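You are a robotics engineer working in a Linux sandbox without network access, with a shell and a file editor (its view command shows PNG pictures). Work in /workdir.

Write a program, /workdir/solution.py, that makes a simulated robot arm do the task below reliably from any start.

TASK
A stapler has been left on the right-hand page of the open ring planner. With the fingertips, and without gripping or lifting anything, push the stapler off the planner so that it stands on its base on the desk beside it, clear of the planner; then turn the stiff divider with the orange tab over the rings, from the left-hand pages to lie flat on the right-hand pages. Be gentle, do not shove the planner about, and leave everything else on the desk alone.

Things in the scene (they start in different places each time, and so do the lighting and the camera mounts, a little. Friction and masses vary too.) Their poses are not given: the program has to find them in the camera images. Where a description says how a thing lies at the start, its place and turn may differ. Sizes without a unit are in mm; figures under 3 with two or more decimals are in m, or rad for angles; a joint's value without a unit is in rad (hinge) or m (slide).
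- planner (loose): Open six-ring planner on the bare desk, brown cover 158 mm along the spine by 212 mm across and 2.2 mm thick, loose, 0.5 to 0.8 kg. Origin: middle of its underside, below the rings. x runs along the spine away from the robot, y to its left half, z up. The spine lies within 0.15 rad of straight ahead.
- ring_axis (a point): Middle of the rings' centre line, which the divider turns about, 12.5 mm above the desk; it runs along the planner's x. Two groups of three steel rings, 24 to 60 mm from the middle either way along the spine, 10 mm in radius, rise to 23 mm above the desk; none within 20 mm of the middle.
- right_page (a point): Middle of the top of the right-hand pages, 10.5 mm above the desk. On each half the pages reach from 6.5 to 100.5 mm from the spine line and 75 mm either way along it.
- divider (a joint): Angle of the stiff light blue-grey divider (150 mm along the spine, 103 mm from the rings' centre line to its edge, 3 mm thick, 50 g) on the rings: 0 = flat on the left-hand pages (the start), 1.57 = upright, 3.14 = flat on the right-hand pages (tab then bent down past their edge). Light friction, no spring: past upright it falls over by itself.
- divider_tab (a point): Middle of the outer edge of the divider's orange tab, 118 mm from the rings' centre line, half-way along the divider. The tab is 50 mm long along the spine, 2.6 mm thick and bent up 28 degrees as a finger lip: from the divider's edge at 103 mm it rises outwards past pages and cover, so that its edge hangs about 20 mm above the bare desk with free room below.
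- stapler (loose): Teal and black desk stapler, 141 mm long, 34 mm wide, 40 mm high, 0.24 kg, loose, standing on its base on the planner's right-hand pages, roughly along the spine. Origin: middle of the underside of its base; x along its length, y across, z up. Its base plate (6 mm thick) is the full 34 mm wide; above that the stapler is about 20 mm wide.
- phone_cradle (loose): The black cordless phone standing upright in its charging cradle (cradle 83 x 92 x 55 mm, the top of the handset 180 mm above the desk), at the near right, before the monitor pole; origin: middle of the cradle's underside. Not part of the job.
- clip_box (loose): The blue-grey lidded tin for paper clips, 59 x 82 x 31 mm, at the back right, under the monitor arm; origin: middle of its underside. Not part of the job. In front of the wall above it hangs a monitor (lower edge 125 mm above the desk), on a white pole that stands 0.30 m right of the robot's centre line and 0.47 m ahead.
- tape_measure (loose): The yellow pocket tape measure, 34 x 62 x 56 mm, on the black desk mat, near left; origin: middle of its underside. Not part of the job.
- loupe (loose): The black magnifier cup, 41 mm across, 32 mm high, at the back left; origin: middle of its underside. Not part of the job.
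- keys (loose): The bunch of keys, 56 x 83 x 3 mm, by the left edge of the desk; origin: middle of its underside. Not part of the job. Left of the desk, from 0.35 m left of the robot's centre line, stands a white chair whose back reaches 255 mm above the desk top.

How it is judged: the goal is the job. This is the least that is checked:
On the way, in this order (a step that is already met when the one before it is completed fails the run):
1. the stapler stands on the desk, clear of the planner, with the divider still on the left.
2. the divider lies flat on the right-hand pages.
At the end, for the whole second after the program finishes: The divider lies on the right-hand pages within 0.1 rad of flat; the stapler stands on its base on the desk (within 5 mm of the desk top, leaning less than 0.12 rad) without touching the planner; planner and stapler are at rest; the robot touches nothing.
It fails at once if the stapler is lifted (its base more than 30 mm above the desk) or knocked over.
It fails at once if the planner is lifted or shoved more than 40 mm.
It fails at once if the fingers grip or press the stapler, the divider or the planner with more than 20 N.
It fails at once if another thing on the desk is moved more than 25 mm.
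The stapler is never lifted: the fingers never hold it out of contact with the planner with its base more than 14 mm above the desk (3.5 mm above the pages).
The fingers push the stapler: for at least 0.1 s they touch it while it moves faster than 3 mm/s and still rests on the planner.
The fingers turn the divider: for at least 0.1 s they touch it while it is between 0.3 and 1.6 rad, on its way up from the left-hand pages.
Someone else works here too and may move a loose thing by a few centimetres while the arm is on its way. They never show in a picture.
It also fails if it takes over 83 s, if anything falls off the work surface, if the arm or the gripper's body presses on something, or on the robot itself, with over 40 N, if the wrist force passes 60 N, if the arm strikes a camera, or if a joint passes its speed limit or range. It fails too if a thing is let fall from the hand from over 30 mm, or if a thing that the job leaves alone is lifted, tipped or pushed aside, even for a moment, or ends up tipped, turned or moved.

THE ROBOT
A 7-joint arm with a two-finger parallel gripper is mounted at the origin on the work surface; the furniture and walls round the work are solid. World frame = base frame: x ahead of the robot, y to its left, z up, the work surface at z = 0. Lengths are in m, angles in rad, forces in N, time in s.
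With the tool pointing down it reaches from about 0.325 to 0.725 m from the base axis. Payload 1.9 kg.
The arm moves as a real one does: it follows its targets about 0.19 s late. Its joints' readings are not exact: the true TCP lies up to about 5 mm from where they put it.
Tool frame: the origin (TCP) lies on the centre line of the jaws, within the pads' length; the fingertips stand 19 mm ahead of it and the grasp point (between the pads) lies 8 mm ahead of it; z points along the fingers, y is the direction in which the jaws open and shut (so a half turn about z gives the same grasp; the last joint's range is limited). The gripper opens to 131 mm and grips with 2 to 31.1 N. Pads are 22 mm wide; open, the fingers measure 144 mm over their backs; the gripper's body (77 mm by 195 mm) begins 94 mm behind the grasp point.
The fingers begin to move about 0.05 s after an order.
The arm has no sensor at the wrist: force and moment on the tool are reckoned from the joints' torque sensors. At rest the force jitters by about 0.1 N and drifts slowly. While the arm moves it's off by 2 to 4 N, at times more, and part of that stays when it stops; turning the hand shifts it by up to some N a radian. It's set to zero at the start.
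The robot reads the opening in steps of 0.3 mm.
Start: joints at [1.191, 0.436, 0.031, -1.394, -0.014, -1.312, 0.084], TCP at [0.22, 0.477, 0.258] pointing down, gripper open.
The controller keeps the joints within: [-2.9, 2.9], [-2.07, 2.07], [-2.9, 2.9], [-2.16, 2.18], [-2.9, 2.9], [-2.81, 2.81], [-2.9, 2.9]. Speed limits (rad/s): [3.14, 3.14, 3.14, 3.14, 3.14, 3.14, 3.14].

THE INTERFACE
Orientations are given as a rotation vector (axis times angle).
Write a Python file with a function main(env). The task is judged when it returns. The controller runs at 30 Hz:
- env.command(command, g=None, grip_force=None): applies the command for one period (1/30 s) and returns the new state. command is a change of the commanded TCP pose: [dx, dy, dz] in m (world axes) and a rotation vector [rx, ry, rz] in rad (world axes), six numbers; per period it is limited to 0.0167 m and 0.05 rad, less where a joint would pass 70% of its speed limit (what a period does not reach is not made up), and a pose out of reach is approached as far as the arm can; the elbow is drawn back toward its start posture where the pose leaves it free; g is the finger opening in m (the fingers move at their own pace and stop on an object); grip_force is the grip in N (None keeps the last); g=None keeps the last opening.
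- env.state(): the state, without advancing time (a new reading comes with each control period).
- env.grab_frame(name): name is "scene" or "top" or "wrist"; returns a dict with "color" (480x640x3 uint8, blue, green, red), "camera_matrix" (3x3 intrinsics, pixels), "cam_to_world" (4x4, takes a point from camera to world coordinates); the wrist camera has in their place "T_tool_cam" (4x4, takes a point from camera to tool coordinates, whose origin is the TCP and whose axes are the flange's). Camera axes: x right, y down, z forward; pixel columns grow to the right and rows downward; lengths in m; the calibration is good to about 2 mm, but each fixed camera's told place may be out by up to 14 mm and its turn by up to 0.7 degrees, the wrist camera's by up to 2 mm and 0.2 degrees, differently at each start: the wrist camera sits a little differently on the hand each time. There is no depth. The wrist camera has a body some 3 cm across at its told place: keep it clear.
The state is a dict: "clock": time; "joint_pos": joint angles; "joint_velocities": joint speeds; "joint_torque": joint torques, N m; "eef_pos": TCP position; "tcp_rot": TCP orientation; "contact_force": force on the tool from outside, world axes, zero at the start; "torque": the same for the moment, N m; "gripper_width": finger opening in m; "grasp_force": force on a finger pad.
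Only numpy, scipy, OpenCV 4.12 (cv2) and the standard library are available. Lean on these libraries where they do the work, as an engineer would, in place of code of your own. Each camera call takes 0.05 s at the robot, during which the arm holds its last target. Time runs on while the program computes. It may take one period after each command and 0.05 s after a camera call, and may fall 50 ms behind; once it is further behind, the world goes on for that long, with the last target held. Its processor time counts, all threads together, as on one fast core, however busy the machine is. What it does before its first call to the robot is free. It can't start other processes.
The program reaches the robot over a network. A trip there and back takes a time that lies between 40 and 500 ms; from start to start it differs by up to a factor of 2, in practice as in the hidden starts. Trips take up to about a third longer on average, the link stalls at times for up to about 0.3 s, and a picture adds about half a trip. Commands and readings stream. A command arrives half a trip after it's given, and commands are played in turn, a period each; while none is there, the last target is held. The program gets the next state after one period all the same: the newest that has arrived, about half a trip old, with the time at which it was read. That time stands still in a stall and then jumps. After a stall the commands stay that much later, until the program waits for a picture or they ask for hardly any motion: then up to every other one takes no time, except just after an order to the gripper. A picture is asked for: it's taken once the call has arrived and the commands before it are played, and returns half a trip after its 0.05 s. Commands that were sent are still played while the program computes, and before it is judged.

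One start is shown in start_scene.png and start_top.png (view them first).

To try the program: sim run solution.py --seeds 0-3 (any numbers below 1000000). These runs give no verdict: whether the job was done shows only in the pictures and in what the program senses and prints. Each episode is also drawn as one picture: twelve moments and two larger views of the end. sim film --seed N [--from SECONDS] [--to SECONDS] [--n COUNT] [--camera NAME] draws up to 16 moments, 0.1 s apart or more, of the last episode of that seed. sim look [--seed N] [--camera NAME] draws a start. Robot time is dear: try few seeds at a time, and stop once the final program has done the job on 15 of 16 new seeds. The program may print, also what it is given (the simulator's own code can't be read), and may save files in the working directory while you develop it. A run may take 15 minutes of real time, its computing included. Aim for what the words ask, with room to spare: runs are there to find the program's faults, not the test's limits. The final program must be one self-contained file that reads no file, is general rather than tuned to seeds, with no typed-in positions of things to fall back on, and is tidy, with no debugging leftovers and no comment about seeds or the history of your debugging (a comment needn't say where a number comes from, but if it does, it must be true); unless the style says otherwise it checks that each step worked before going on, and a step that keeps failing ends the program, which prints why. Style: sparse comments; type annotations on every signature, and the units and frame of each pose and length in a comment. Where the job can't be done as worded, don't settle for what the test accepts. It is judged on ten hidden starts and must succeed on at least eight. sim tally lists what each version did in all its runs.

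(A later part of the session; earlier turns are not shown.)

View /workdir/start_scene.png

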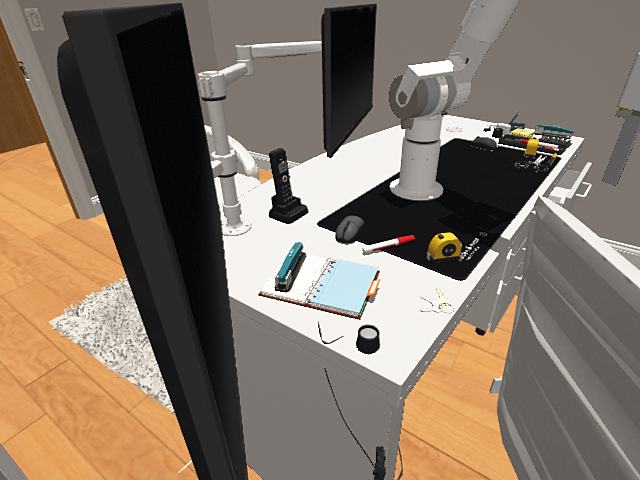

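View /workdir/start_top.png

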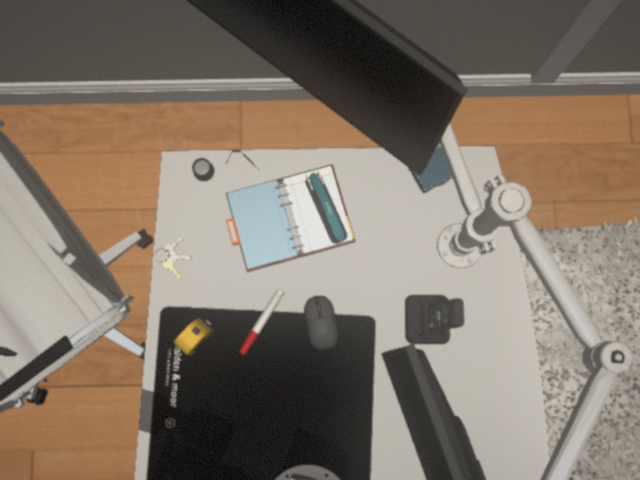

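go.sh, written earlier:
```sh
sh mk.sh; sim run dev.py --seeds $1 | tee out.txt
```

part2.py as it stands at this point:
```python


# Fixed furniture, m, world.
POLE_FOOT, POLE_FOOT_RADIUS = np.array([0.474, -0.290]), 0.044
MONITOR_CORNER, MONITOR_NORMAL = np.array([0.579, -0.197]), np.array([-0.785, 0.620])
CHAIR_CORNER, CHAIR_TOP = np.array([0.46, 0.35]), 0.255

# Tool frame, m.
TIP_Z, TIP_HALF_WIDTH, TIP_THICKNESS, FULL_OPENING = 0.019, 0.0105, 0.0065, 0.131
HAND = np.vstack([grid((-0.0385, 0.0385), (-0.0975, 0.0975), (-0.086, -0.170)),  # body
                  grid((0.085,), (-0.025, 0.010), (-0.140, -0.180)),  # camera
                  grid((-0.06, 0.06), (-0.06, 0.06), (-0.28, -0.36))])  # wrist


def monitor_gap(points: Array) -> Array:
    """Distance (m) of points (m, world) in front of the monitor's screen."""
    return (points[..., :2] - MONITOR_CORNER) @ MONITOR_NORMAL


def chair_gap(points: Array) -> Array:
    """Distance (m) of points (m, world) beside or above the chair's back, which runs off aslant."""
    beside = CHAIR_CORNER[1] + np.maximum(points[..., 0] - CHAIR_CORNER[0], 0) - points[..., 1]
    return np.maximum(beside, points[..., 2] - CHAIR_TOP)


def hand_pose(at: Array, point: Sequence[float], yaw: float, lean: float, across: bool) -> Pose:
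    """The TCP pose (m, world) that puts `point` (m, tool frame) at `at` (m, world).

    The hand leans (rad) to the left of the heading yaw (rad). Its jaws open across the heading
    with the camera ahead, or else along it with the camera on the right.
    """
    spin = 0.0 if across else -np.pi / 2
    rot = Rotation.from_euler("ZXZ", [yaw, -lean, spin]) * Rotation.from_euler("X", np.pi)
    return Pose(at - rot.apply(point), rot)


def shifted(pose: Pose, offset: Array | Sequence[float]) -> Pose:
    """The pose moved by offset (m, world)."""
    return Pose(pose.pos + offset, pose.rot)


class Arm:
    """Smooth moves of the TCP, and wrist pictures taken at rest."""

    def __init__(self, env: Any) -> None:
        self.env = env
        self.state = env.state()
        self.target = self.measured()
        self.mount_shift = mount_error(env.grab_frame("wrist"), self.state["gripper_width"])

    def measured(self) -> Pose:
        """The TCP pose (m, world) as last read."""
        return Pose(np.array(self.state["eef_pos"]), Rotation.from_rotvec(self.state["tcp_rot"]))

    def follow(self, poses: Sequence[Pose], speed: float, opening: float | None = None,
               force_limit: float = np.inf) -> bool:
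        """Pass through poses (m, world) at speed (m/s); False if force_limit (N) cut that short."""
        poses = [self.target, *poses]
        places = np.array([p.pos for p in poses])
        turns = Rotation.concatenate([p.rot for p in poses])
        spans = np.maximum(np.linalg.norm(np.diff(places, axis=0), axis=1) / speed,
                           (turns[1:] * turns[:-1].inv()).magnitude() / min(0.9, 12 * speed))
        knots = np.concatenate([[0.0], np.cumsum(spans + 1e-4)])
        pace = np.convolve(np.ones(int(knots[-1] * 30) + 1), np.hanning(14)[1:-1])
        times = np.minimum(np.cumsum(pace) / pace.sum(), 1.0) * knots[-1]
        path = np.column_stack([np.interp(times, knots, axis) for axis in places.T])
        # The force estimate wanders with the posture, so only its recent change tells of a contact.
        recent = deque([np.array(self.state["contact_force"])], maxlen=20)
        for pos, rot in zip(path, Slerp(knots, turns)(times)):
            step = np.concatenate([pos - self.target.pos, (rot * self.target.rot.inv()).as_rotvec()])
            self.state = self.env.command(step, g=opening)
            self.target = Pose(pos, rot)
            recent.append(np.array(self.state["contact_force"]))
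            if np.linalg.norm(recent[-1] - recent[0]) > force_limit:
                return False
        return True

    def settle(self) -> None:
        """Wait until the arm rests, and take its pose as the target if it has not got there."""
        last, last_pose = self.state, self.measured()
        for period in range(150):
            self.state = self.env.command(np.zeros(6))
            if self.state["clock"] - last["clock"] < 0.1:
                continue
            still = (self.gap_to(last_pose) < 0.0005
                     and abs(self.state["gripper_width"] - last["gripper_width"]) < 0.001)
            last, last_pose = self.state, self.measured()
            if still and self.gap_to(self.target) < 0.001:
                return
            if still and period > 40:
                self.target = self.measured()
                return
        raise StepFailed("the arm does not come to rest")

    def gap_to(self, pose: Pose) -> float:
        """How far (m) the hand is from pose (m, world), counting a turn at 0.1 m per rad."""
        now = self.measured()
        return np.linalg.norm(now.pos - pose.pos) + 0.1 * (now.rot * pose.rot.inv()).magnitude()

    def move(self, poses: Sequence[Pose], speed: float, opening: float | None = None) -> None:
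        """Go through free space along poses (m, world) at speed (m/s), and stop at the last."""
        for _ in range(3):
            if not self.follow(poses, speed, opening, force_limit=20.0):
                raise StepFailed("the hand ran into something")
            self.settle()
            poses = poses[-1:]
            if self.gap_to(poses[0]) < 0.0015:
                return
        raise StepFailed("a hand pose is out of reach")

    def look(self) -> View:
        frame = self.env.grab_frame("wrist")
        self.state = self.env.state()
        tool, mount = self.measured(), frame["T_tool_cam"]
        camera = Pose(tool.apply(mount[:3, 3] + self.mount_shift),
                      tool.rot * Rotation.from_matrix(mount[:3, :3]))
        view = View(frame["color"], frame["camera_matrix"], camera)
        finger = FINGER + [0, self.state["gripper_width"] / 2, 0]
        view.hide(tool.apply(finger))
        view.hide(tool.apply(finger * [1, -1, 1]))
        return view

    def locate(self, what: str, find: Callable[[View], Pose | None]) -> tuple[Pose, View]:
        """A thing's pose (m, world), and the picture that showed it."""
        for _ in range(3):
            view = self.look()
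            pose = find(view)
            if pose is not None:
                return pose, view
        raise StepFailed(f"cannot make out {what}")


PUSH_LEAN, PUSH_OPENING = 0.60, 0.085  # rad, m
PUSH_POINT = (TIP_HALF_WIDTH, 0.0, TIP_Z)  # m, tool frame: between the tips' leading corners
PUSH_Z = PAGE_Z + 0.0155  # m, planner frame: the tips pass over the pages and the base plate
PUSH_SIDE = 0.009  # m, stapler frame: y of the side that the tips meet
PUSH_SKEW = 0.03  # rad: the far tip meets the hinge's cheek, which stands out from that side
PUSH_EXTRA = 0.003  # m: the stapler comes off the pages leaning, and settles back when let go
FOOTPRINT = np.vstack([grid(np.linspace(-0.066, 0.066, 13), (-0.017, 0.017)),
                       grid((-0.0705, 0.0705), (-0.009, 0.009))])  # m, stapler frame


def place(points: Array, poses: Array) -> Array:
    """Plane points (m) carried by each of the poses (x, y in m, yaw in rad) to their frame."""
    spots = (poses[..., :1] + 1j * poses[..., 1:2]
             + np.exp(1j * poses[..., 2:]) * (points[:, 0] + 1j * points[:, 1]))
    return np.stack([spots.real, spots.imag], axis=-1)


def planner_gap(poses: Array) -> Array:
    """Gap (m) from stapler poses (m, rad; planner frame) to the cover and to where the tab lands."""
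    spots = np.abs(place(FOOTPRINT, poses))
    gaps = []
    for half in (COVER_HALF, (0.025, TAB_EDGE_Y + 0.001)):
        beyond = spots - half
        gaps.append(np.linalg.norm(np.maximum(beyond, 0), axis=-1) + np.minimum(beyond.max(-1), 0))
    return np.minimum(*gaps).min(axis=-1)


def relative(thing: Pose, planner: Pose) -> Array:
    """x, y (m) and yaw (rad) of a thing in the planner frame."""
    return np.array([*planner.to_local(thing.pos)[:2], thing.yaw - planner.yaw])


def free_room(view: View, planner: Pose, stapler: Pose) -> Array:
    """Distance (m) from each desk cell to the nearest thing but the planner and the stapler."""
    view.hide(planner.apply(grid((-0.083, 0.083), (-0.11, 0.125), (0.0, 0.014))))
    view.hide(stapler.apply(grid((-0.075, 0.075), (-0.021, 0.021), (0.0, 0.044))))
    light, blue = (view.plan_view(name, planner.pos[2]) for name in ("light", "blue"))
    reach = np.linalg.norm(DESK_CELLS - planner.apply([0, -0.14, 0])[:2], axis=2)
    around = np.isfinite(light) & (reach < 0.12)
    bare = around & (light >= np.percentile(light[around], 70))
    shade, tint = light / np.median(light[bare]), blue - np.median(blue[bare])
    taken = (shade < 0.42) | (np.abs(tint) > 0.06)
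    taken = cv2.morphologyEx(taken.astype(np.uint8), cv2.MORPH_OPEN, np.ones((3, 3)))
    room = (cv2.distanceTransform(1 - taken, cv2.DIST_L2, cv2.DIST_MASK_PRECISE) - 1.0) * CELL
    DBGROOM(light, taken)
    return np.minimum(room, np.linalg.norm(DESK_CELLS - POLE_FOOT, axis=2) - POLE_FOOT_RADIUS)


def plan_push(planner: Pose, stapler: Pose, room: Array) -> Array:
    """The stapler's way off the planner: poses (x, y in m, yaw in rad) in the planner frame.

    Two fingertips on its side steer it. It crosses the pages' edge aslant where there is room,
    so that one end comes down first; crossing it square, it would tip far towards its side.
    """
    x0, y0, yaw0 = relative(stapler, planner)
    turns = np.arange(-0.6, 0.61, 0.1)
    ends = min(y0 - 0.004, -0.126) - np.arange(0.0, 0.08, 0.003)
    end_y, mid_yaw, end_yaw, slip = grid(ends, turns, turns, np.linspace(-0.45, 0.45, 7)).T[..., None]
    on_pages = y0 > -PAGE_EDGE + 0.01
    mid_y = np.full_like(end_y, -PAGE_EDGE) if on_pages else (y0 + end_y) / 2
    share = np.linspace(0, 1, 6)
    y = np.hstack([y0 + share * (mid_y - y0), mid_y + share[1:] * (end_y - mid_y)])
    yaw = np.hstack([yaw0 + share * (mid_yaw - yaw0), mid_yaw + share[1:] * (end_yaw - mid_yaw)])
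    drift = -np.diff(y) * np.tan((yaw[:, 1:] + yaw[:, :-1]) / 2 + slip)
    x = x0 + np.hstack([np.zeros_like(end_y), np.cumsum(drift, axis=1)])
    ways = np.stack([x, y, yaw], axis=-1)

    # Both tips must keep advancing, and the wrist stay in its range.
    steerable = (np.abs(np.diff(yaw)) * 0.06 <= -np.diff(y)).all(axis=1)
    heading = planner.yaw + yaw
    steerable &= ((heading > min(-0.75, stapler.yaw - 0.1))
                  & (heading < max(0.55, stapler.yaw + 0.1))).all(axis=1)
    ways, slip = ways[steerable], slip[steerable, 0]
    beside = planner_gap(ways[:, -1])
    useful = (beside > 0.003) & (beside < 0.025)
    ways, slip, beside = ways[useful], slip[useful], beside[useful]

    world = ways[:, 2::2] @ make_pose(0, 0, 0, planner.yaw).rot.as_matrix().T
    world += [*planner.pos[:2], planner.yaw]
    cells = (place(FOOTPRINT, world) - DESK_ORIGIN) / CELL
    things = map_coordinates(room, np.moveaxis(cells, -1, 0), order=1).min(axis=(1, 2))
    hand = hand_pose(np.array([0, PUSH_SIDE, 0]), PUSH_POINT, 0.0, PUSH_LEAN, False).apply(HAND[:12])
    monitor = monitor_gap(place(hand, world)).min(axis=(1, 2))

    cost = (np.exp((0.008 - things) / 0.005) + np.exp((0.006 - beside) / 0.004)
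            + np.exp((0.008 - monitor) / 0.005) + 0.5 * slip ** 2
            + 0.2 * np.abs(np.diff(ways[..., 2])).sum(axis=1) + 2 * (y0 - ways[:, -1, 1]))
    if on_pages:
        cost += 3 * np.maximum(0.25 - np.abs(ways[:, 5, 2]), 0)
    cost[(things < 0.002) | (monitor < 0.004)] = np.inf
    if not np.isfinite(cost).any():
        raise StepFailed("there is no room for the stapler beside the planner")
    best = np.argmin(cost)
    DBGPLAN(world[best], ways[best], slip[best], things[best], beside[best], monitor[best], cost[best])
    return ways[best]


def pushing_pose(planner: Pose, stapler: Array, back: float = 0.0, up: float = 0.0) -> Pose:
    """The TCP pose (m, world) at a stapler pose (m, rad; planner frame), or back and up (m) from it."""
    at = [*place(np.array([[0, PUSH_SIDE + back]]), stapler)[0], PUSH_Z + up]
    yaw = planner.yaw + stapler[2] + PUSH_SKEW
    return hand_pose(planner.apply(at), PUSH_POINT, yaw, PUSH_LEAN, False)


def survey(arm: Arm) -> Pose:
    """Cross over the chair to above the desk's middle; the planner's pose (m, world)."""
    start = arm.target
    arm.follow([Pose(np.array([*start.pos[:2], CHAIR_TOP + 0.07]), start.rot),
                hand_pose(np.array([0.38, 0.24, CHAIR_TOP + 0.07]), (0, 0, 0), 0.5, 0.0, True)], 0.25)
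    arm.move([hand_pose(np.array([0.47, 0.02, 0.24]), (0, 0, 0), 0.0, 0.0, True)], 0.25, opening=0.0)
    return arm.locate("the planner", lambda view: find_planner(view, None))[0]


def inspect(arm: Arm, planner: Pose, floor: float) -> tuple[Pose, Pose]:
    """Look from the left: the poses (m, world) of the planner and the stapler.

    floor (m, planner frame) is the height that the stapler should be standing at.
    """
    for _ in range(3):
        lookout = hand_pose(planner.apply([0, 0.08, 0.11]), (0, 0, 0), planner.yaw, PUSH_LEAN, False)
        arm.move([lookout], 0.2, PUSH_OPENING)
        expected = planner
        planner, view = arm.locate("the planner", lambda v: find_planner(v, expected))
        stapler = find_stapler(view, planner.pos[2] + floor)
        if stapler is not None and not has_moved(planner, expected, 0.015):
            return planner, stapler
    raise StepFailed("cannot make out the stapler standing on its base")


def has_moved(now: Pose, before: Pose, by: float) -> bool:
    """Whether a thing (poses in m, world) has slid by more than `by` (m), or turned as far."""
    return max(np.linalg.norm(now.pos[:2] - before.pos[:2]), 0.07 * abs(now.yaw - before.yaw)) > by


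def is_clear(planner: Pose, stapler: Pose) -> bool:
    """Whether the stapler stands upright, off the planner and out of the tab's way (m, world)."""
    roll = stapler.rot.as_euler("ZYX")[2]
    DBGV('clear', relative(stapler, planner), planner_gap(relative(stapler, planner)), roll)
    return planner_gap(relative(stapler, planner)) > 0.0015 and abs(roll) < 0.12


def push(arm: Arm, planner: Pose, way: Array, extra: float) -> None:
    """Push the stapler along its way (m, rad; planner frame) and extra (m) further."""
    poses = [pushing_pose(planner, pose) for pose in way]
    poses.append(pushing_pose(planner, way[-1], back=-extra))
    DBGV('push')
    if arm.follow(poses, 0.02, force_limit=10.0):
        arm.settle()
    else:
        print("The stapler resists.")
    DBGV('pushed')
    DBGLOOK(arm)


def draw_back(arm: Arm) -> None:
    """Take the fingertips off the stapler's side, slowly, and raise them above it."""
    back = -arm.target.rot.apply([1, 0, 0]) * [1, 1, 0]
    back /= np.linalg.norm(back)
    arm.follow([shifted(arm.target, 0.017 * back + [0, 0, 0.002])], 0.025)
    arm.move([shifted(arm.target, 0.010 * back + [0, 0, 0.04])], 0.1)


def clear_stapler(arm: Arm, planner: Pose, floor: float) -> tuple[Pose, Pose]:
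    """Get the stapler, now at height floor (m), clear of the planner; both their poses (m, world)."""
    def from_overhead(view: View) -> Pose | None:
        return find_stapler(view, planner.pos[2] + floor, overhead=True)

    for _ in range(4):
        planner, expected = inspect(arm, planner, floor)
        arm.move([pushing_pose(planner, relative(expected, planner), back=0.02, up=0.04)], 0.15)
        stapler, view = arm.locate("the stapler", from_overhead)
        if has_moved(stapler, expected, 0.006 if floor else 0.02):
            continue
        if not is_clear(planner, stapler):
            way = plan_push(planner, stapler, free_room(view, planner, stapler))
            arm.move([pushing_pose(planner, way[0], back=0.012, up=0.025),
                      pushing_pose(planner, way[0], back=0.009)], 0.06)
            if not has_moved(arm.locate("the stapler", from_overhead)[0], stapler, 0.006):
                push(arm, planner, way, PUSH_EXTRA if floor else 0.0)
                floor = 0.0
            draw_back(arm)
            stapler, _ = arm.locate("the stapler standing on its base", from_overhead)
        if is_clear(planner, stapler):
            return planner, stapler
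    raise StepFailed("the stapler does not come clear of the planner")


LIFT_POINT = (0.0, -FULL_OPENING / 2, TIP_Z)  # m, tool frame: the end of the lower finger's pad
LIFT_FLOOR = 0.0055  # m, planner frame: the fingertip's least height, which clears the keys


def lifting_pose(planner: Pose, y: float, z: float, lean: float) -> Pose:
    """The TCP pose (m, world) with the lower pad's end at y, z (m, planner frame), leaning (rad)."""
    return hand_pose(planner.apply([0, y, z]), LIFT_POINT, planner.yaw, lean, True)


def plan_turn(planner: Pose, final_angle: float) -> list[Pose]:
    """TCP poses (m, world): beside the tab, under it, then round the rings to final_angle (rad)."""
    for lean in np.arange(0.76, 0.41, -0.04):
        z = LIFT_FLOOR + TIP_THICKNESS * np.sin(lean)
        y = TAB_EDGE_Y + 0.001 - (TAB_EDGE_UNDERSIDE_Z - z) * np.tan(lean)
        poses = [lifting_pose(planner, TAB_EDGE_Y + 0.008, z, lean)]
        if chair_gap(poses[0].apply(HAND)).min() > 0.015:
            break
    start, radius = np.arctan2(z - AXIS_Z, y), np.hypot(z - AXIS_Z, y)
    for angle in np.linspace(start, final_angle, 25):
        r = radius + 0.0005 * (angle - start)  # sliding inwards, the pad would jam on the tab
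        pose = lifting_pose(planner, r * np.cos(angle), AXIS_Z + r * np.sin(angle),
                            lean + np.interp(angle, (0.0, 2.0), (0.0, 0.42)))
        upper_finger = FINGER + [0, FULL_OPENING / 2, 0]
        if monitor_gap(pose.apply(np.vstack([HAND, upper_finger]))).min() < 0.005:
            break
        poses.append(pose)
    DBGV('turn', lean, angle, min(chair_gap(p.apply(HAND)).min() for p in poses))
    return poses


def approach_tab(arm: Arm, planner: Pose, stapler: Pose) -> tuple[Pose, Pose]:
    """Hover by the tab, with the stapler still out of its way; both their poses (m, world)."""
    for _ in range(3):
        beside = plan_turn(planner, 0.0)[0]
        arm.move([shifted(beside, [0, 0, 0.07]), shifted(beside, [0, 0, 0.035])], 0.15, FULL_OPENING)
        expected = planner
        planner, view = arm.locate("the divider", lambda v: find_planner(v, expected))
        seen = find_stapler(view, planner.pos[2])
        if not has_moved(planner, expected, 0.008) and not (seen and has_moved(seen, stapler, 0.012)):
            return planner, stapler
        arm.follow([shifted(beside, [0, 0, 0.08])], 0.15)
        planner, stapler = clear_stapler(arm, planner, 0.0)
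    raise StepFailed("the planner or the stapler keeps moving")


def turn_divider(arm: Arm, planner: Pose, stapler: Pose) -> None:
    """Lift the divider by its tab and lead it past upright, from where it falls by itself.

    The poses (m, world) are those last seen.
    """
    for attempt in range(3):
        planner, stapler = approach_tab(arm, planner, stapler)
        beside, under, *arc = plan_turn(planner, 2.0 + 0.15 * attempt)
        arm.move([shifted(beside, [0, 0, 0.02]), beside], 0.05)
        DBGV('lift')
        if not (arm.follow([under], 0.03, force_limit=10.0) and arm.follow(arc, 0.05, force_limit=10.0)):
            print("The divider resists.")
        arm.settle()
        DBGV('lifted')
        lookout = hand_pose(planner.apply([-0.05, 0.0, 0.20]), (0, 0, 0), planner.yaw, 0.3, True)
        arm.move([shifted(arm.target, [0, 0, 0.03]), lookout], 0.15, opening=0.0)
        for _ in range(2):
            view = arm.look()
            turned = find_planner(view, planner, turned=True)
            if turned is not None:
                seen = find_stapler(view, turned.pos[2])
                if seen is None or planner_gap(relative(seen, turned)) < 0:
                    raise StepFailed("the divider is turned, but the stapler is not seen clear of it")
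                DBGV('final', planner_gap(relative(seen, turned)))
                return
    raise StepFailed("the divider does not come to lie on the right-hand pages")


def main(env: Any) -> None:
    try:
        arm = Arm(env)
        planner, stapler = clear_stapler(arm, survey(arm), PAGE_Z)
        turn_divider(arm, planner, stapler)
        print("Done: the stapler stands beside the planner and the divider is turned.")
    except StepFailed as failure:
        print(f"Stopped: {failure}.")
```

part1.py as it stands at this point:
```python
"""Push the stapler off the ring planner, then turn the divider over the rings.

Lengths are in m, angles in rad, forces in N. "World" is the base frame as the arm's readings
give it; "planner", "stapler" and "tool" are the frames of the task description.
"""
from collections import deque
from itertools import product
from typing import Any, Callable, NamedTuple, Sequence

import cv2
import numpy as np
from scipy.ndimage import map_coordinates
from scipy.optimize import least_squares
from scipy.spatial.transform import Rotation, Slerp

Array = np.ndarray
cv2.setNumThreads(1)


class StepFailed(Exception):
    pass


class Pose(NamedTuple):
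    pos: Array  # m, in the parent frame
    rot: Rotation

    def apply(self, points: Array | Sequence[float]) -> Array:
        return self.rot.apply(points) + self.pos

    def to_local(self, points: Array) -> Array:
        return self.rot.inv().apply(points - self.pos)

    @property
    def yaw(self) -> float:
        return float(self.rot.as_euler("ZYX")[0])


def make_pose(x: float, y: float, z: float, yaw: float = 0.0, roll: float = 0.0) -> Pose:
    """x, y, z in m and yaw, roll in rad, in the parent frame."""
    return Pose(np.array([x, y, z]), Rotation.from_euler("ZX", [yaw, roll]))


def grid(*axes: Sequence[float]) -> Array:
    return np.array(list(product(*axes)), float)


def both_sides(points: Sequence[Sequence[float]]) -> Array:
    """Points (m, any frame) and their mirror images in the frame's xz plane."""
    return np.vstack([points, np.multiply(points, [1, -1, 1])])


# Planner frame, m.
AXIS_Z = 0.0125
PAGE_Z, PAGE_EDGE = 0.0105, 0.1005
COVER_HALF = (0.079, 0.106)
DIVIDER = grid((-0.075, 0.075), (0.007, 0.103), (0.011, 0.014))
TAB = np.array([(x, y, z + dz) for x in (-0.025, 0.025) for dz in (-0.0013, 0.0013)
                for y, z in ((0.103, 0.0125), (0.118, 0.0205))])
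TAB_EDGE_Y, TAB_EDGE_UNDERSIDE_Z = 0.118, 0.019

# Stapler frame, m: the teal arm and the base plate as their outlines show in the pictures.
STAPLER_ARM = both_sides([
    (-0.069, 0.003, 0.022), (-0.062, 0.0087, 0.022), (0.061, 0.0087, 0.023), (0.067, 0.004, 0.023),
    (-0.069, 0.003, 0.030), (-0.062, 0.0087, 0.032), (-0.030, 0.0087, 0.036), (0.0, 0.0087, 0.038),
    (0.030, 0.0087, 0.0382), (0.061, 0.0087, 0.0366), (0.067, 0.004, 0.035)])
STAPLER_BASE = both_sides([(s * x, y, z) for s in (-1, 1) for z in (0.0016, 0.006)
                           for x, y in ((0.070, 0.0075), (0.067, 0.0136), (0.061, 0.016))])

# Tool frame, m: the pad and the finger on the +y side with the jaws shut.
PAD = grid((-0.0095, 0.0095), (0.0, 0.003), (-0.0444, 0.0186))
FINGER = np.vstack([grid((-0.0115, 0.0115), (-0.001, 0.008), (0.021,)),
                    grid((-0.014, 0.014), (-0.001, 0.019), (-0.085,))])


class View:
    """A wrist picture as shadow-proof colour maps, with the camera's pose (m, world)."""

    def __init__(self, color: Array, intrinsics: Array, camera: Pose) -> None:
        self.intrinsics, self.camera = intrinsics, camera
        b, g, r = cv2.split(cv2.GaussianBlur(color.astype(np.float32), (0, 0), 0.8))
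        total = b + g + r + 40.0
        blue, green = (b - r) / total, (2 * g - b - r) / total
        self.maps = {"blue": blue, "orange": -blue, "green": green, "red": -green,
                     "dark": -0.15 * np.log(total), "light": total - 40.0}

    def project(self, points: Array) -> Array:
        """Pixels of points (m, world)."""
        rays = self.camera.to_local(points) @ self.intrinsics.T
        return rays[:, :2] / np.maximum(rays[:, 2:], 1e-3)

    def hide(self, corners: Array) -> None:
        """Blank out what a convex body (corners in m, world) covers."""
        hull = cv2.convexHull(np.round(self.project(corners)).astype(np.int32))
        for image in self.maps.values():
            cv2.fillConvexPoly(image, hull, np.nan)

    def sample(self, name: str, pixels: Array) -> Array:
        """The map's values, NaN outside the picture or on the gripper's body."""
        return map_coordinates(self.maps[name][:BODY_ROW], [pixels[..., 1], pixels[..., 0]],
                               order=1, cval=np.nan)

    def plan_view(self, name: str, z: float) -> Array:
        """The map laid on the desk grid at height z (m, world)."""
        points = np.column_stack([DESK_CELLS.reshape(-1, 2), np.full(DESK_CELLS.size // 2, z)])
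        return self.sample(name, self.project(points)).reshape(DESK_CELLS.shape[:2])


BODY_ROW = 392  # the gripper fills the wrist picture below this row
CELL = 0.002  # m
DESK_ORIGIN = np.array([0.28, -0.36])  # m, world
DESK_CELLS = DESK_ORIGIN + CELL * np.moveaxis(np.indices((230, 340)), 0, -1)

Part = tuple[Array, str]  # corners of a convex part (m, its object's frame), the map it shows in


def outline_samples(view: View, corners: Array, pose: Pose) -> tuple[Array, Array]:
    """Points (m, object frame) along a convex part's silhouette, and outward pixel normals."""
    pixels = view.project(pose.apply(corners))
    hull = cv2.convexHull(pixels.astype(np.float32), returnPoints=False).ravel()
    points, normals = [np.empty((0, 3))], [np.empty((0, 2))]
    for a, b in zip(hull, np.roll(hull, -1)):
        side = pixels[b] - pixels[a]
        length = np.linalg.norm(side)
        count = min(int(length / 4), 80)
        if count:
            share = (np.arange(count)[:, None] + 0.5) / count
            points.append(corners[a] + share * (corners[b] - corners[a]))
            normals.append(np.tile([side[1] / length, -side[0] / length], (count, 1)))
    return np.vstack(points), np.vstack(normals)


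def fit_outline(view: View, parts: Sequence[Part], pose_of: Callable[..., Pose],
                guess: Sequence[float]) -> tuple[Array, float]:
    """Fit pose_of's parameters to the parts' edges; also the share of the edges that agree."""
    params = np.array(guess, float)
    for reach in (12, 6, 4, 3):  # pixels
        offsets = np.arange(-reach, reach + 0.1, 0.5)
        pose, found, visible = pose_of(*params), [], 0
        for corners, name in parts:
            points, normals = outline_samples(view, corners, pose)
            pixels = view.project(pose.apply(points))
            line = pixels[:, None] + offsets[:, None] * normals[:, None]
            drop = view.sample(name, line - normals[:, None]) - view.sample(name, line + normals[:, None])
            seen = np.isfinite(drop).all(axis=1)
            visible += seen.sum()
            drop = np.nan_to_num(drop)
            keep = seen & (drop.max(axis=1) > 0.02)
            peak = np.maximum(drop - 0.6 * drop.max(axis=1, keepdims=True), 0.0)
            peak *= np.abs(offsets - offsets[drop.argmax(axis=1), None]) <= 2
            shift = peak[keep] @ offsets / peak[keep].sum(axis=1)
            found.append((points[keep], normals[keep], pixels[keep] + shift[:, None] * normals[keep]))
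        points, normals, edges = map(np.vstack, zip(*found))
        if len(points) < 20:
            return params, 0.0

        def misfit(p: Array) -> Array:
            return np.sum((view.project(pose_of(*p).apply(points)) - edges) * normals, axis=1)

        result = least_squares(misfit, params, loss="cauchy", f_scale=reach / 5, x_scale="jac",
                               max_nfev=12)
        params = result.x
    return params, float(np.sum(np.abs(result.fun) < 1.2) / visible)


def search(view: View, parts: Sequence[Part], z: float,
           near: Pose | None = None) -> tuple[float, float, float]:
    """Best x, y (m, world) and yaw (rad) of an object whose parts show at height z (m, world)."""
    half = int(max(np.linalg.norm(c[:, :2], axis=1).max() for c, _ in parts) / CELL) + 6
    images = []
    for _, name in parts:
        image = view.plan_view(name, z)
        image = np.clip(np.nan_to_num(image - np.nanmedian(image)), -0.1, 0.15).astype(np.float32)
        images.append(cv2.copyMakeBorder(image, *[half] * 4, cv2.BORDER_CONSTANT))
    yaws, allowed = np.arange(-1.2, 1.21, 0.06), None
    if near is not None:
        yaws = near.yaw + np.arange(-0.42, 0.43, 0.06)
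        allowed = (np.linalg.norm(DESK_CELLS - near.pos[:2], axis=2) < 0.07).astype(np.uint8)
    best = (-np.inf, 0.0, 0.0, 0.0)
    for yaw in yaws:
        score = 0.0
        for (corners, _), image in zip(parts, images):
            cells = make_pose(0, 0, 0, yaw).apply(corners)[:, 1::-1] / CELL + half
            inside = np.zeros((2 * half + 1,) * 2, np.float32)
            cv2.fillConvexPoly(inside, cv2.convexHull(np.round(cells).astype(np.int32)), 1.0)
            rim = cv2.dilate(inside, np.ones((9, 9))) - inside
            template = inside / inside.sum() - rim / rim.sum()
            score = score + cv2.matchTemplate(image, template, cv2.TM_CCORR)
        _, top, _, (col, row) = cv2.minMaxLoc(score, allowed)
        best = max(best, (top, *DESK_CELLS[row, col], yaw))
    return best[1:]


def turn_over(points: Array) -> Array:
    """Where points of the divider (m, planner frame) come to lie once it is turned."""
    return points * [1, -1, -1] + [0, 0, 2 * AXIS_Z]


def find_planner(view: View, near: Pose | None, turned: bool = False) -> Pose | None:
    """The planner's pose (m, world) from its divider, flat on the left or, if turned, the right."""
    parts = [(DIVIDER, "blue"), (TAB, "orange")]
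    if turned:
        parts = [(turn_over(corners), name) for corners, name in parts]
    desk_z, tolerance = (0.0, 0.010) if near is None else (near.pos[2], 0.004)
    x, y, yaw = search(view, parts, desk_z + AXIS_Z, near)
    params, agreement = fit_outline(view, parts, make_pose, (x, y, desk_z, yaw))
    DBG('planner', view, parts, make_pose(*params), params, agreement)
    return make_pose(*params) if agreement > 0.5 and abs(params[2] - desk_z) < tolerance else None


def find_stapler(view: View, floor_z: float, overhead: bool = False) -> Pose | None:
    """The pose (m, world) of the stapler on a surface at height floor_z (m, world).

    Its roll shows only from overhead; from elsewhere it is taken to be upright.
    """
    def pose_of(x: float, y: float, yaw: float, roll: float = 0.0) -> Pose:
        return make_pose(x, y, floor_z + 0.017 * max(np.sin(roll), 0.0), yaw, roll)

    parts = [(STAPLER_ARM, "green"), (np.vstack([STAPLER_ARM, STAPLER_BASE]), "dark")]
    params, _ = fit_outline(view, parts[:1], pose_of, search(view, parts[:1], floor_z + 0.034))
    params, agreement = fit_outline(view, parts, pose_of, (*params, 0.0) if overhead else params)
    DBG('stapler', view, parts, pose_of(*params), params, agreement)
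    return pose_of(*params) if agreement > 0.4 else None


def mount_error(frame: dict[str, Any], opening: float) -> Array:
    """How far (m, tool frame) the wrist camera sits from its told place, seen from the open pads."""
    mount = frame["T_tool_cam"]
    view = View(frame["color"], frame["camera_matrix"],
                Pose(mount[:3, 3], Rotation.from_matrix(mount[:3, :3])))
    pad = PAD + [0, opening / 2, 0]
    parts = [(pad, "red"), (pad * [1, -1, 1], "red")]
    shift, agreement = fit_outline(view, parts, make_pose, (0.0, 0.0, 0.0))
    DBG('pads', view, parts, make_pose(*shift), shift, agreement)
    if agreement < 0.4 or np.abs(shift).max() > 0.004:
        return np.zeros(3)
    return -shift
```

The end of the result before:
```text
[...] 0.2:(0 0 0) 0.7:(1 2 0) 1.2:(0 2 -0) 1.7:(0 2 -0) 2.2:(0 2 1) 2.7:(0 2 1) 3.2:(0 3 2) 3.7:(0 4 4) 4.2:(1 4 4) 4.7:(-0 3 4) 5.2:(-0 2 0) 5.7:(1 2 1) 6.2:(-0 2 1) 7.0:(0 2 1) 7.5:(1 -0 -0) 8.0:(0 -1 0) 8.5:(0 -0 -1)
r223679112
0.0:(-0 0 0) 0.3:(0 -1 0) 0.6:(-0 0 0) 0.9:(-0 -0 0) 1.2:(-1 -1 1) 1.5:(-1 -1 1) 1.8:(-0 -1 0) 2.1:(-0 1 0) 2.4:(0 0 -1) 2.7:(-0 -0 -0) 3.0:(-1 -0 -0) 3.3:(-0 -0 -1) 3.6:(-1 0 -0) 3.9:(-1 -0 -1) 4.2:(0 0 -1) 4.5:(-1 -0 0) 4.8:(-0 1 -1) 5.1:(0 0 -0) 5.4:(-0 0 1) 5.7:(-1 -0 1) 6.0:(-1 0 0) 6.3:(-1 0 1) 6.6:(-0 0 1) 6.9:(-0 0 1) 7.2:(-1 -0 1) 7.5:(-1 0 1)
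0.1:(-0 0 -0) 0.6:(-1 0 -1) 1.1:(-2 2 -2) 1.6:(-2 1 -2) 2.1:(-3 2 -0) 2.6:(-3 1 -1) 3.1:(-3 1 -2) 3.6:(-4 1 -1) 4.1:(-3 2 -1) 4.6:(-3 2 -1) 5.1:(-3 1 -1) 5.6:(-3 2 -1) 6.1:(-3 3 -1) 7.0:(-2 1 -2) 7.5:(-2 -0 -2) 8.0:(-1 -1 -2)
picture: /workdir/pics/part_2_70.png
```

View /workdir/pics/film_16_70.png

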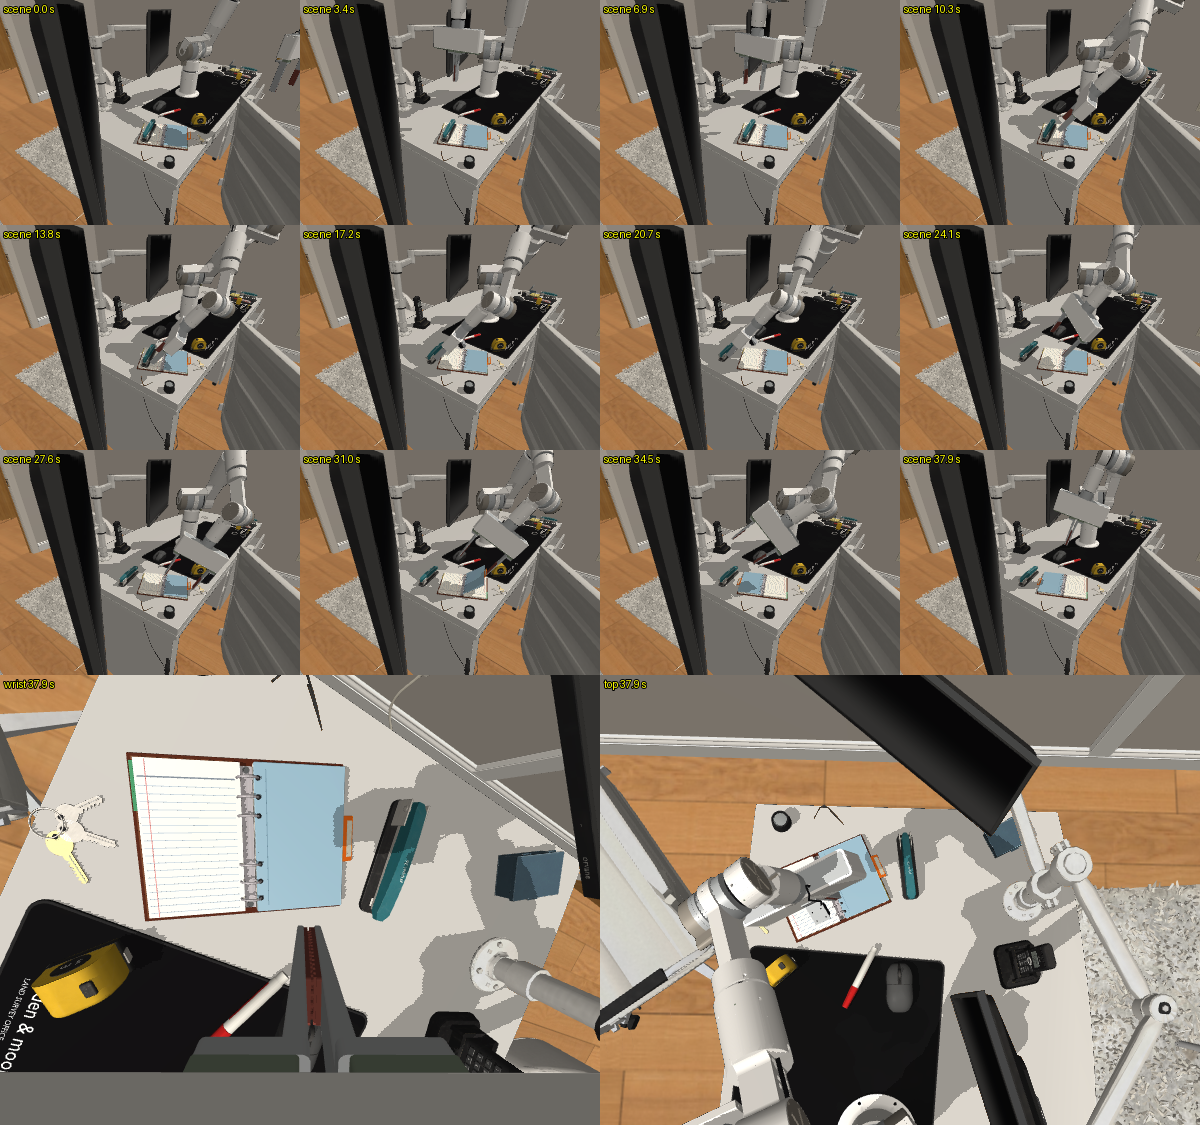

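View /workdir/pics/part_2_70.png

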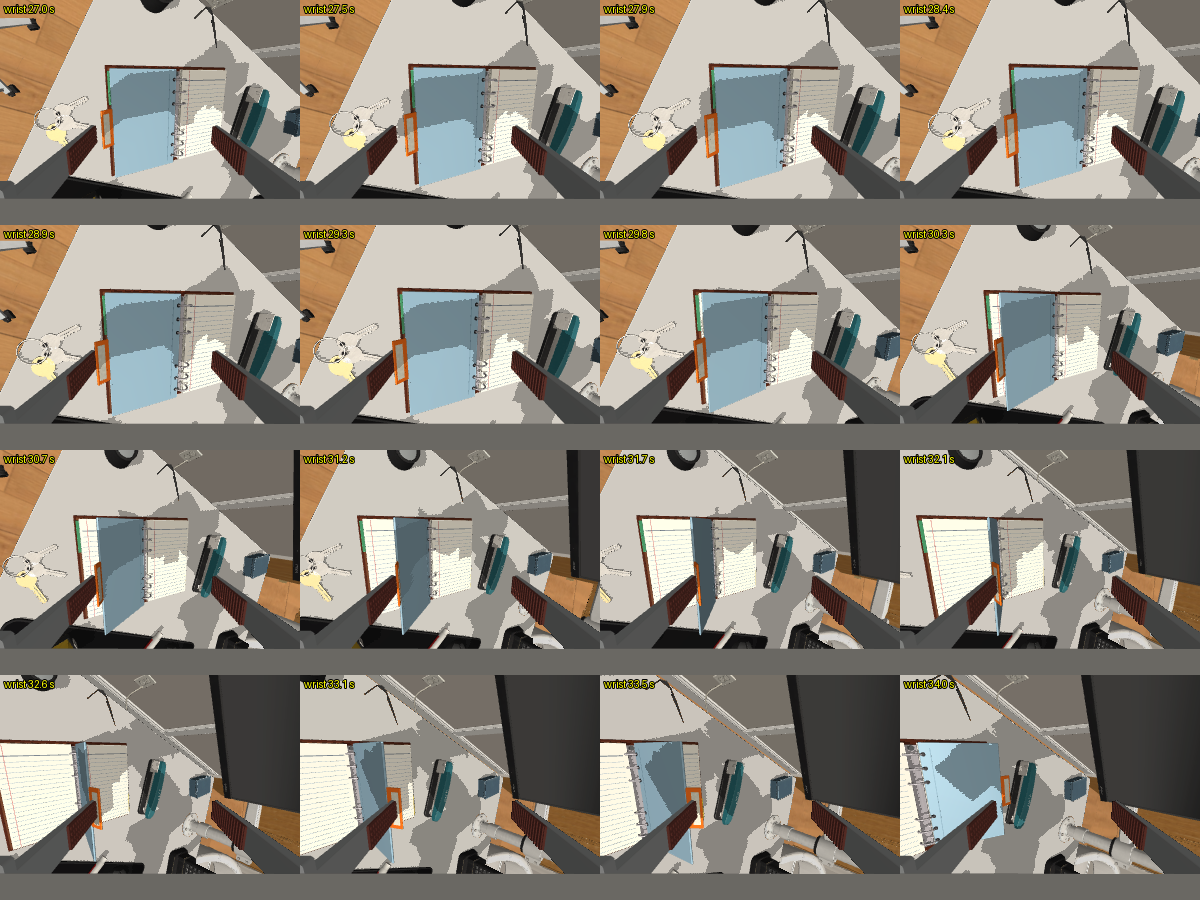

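```bash
cd /workdir; python3 - <<'E'
s=open('part2.py').read()
s=s.replace("PAGE_Z + 0.0155","PAGE_Z + 0.0165")
a=s.index('def free_room');b=s.index('def plan_push')
s=s[:a]+'''class DeskMap:
    """The desk cells that other things take up; a cell out of sight stays as it was last seen."""

    def __init__(self) -> None:
        self.taken = np.zeros(DESK_CELLS.shape[:2], np.uint8)

    def update(self, view: View, planner: Pose, stapler: Pose) -> None:
        """Take in a picture, all but the planner and the stapler (poses in m, world)."""
        view.hide(planner.apply(grid((-0.083, 0.083), (-0.11, 0.125), (0.0, 0.014))))
        view.hide(stapler.apply(grid((-0.075, 0.075), (-0.021, 0.021), (0.0, 0.044))))
        light, blue = (view.plan_view(name, planner.pos[2]) for name in ("light", "blue"))
        seen = np.isfinite(light)
        around = seen & (np.linalg.norm(DESK_CELLS - planner.apply([0, -0.14, 0])[:2], axis=2) < 0.12)
        bare = around & (light >= np.percentile(light[around], 70))
        shade, tint = light / np.median(light[bare]), blue - np.median(blue[bare])
        taken = ((shade < 0.42) | (np.abs(tint) > 0.06)).astype(np.uint8)
        self.taken[seen] = cv2.morphologyEx(taken, cv2.MORPH_OPEN, np.ones((3, 3)))[seen]
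        DBGROOM(light, self.taken.copy())

    def room(self) -> Array:
        """Distance (m) from each cell to the nearest thing; the pole's foot is white like the desk."""
        things = (cv2.distanceTransform(1 - self.taken, cv2.DIST_L2, cv2.DIST_MASK_PRECISE) - 1) * CELL
        return np.minimum(things, np.linalg.norm(DESK_CELLS - POLE_FOOT, axis=2) - POLE_FOOT_RADIUS)


'''+s[b:]
s=s.replace('''        stapler = find_stapler(view, planner.pos[2] + floor)
        if stapler is not None and''','''        floor_z = planner.pos[2] + floor
        stapler = find_stapler(view, floor_z) or find_stapler(view, floor_z, leaning=True)
        if stapler is not None and''')
s=s.replace("overhead=True","leaning=True")
a=s.index('def push(');b=s.index('def draw_back')
s=s[:a]+'''def push(arm: Arm, planner: Pose, stapler: Pose, way: Array, extra: float, up: float) -> bool:
    """Push the stapler (m, world) along its way (m, rad; planner frame) and extra (m) further.

    The tips pass `up` (m) higher than usual. False if the stapler was moved before they got to it.
    """
    arm.move([pushing_pose(planner, way[0], back=0.012, up=0.025),
              pushing_pose(planner, way[0], back=0.008, up=up)], 0.06)
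    seen = find_stapler(arm.look(), stapler.pos[2], leaning=True)
    in_place = seen is not None and not has_moved(seen, stapler, 0.006)
    if in_place:
        poses = [pushing_pose(planner, pose, up=up) for pose in way]
        poses.append(pushing_pose(planner, way[-1], back=-extra, up=up))
        DBGV('push')
        if arm.follow(poses, 0.02, force_limit=8.0):
            arm.settle()
        else:
            print("The stapler resists.")
        DBGV('pushed')
        DBGLOOK(arm)
        arm.follow([shifted(arm.target, 0.017 * backwards(arm) + [0, 0, 0.002])], 0.025)
    arm.move([shifted(arm.target, 0.010 * backwards(arm) + [0, 0, 0.04])], 0.1)
    return in_place


def backwards(arm: Arm) -> Array:
    """The level unit vector (world) from the stapler back to the pushing hand."""
    return np.cross([0, 0, 1], arm.target.rot.apply([0, -1, 0]))


def clear_stapler(arm: Arm, desk: DeskMap, planner: Pose, floor: float) -> tuple[Pose, Pose]:
    """Get the stapler, now at height floor (m), clear of the planner; both their poses (m, world)."""
    def from_overhead(view: View) -> Pose | None:
        return find_stapler(view, planner.pos[2] + floor, leaning=True)

    for _ in range(5):
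        planner, expected = inspect(arm, planner, floor)
        arm.move([pushing_pose(planner, relative(expected, planner), back=0.02, up=0.04)], 0.15)
        stapler, view = arm.locate("the stapler", from_overhead)
        if has_moved(stapler, expected, 0.006 if floor else 0.02):
            continue
        desk.update(view, planner, stapler)
        x, y, yaw = start = relative(stapler, planner)
        if floor and y + PUSH_OPENING / 2 * abs(yaw) > -0.046:
            # No room between it and the rings: first ease it outwards with the tips above them.
            push(arm, planner, stapler, np.array([start, (x, min(y, -0.068), yaw)]), 0.0, up=0.012)
            continue
        if not is_clear(planner, stapler):
            way = plan_push(planner, stapler, desk.room())
            if not push(arm, planner, stapler, way, PUSH_EXTRA if floor else 0.0, up=0.0):
                continue
            floor = 0.0
            stapler, _ = arm.locate("the stapler standing on its base", from_overhead)
        if is_clear(planner, stapler):
            return planner, stapler
    raise StepFailed("the stapler does not come clear of the planner")


'''+s[s.index('LIFT_POINT ='):]
s=s.replace("def approach_tab(arm: Arm, planner","def approach_tab(arm: Arm, desk: DeskMap, planner").replace("def turn_divider(arm: Arm, planner","def turn_divider(arm: Arm, desk: DeskMap, planner")
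s=s.replace("clear_stapler(arm, planner, 0.0)","clear_stapler(arm, desk, planner, 0.0)").replace("approach_tab(arm, planner","approach_tab(arm, desk, planner")
s=s.replace("arm = Arm(env)","arm, desk = Arm(env), DeskMap()").replace("clear_stapler(arm, survey","clear_stapler(arm, desk, survey").replace("turn_divider(arm, planner","turn_divider(arm, desk, planner")
s=s.replace("for attempt in range(3)","for _ in range(3)").replace("plan_turn(planner, 2.0 + 0.15 * attempt)","plan_turn(planner)").replace("plan_turn(planner, 0.0)","plan_turn(planner)")
s=s.replace("def plan_turn(planner: Pose, final_angle: float)","def plan_turn(planner: Pose)").replace("then round the rings to final_angle (rad).","then round the rings to well past upright.").replace("np.linspace(start, final_angle, 25)","np.linspace(start, 2.15, 27)")
open('part2.py','w').write(s)
s=open('part1.py').read()
s=s.replace("overhead: bool","leaning: bool").replace("if overhead else","if leaning else").replace("Its roll shows only from overhead; from elsewhere it is taken to be upright.","It is taken to be upright unless `leaning`; a lean shows best from overhead.")
open('part1.py','w').write(s)
E
sh go.sh 57,14 | grep -v "planner \[\|turn 0"; sed 's/> -0.046:/> -0.064:/; s/min(y, -0.068)/min(y, -0.073)/' dev.py > dev2.py; sim run dev2.py --seeds 16 | grep -v "turn 0"
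```

```text
seed 57: ran (51.97 s, 1.81 s of it while the program computed)
  peaks (forces smoothed over 0.04 s; joint_speed as a share of its limit): {'wrist_N': 4.51, 'joint_speed': 0.44}
  printed:
      0.2 pads [ 0.0017 -0.0014 -0.0013] 0.75
      9.4 stapler [0.4731 0.0146 0.0775] 0.87
      11.5 stapler [ 0.4727  0.0145  0.0786 -0.0015] 0.86
      11.5 clear [-0.0019 -0.0672  0.0698] -0.0573 -0.0015
      plan [-0.002 -0.067  0.07 ] [ 0.029 -0.1    0.5  ] [ 0.068 -0.165 -0.4  ] slip,things,beside,mon,cost [0.45  0.003 0.005 0.018 4.825]
      13.7 stapler [0.4728 0.0147 0.0805 0.002 ] 0.8
      13.7 push
      21.8 pushed
      22.1 stapler [ 0.5381 -0.0755 -0.4052  0.4166] 0.66
      24.9 stapler [ 0.5383 -0.0759 -0.3962  0.0011] 0.89
      24.9 clear [ 0.0629 -0.158  -0.405 ] -0.0026 0.0011
      27.3 stapler [ 0.5361 -0.0748 -0.3936] 0.82
      30.0 stapler [ 0.5381 -0.0759 -0.3963  0.0011] 0.89
      30.0 clear [ 0.0628 -0.1584 -0.4044] -0.0022 0.0011
      plan [ 0.063 -0.158 -0.404] [ 0.063 -0.162 -0.4  ] [ 0.063 -0.165 -0.4  ] slip,things,beside,mon,cost [0.45  0.002 0.005 0.021 4.768]
      32.0 stapler [ 0.538  -0.0758 -0.3946  0.005 ] 0.76
      32.0 push
      33.6 pushed
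      33.9 stapler [ 0.5378 -0.0827 -0.3922  0.0258] 0.72
      36.5 stapler [ 0.5378 -0.0826 -0.3966  0.0042] 0.77
      36.5 clear [ 0.0625 -0.165  -0.4046] 0.0044 0.0042
      40.1 stapler [ 0.536  -0.0829 -0.3978] 0.76
      41.8 lift
      48.3 lifted
      50.4 stapler [ 0.5369 -0.0832 -0.3955] 0.83
      50.4 final 0.0055
    Done: the stapler stands beside the planner and the divider is turned.
      q [ 0.22  0.27 -0.47 -1.99 -0.68 -1.48  0.04] [ 1.19  1.03  0.19 -1.24  0.11 -0.41  2.43]
      file /workdir/d/r223929486.pkl
seed 14: ran (13.57 s, 0.57 s of it while the program computed)
  peaks (forces smoothed over 0.04 s; joint_speed as a share of its limit): {'wrist_N': 1.32, 'joint_speed': 0.34}
  printed:
      0.2 pads [-0.     -0.0008 -0.    ] 0.75
      9.8 stapler [ 0.4783 -0.1556 -0.2773] 0.84
      11.9 stapler [ 0.4782 -0.1545 -0.2791  0.0264] 0.84
      11.9 clear [ 0.001  -0.062   0.0677] -0.0617 0.0264
    Stopped: there is no room for the stapler beside the planner.
      q [ 0.22  0.27 -0.44 -1.64 -0.36 -1.48  0.04] [ 1.19  0.97  0.05 -1.27  0.11 -0.98  2.25]
      file /workdir/d/r223890363.pkl
seed 14 drawn, picture: /workdir/pics/film_18_14.png
seed 57 drawn, picture: /workdir/pics/film_18_57.png
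2 run
seed 16: ran (49.28 s, 1.63 s of it while the program computed)
  peaks (forces smoothed over 0.04 s; joint_speed as a share of its limit): {'wrist_N': 3.33, 'joint_speed': 0.37}
  printed:
      0.2 pads [-0.0002 -0.0016 -0.0009] 0.77
      6.2 planner [ 0.5327  0.0518 -0.0006 -0.3823] 0.97
      10.0 planner [ 0.5322  0.053  -0.0016 -0.3851] 0.78
      10.0 stapler [ 0.5077 -0.0108 -0.2743] 0.86
      12.1 stapler [ 0.5078 -0.0105 -0.2764  0.0113] 0.84
      14.1 stapler [ 0.5078 -0.0105 -0.2749  0.0138] 0.81
      14.1 push
      15.7 pushed
      16.0 stapler [ 0.5081 -0.0174 -0.2694  0.0884] 0.67
      20.4 planner [ 0.5324  0.053  -0.0019 -0.3855] 0.78
      20.4 stapler [ 0.5055 -0.0165 -0.28  ] 0.86
      22.6 stapler [ 0.5053 -0.0162 -0.2803  0.0172] 0.83
      22.6 clear [ 0.0009 -0.0743  0.1052] -0.0509 0.0172
      plan [ 0.001 -0.074  0.105] [ 0.006 -0.1    0.3  ] [ 0.026 -0.165  0.3  ] slip,things,beside,mon,cost [-0.     0.061  0.024  0.064  0.232]
      24.7 stapler [ 0.5054 -0.0161 -0.2796  0.018 ] 0.77
      24.7 push
      30.8 pushed
      31.1 stapler [ 0.4949 -0.1048 -0.1182  0.3899] 0.77
      33.8 stapler [ 0.4944 -0.1061 -0.0873  0.0199] 0.89
      33.8 clear [ 0.0245 -0.1617  0.2982] 0.0204 0.0199
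      36.9 planner [ 0.5321  0.0518 -0.0015 -0.3843] 0.85
      36.9 stapler [ 0.4947 -0.108  -0.087 ] 0.88
      38.6 lift
      45.1 lifted
      47.7 planner [ 0.5329  0.0533 -0.0008 -0.3827] 0.84
      47.7 stapler [ 0.4947 -0.1074 -0.0824] 0.86
      47.7 final 0.0219
    Done: the stapler stands beside the planner and the divider is turned.
      q [ 0.22  0.27 -0.34 -1.73 -0.6  -1.96  0.04] [ 1.19  1.21  0.21 -0.75  0.11 -0.81  2.51]
      file /workdir/d/r223983165.pkl
seed 16 drawn, picture: /workdir/pics/film_19_16.png
1 run
```

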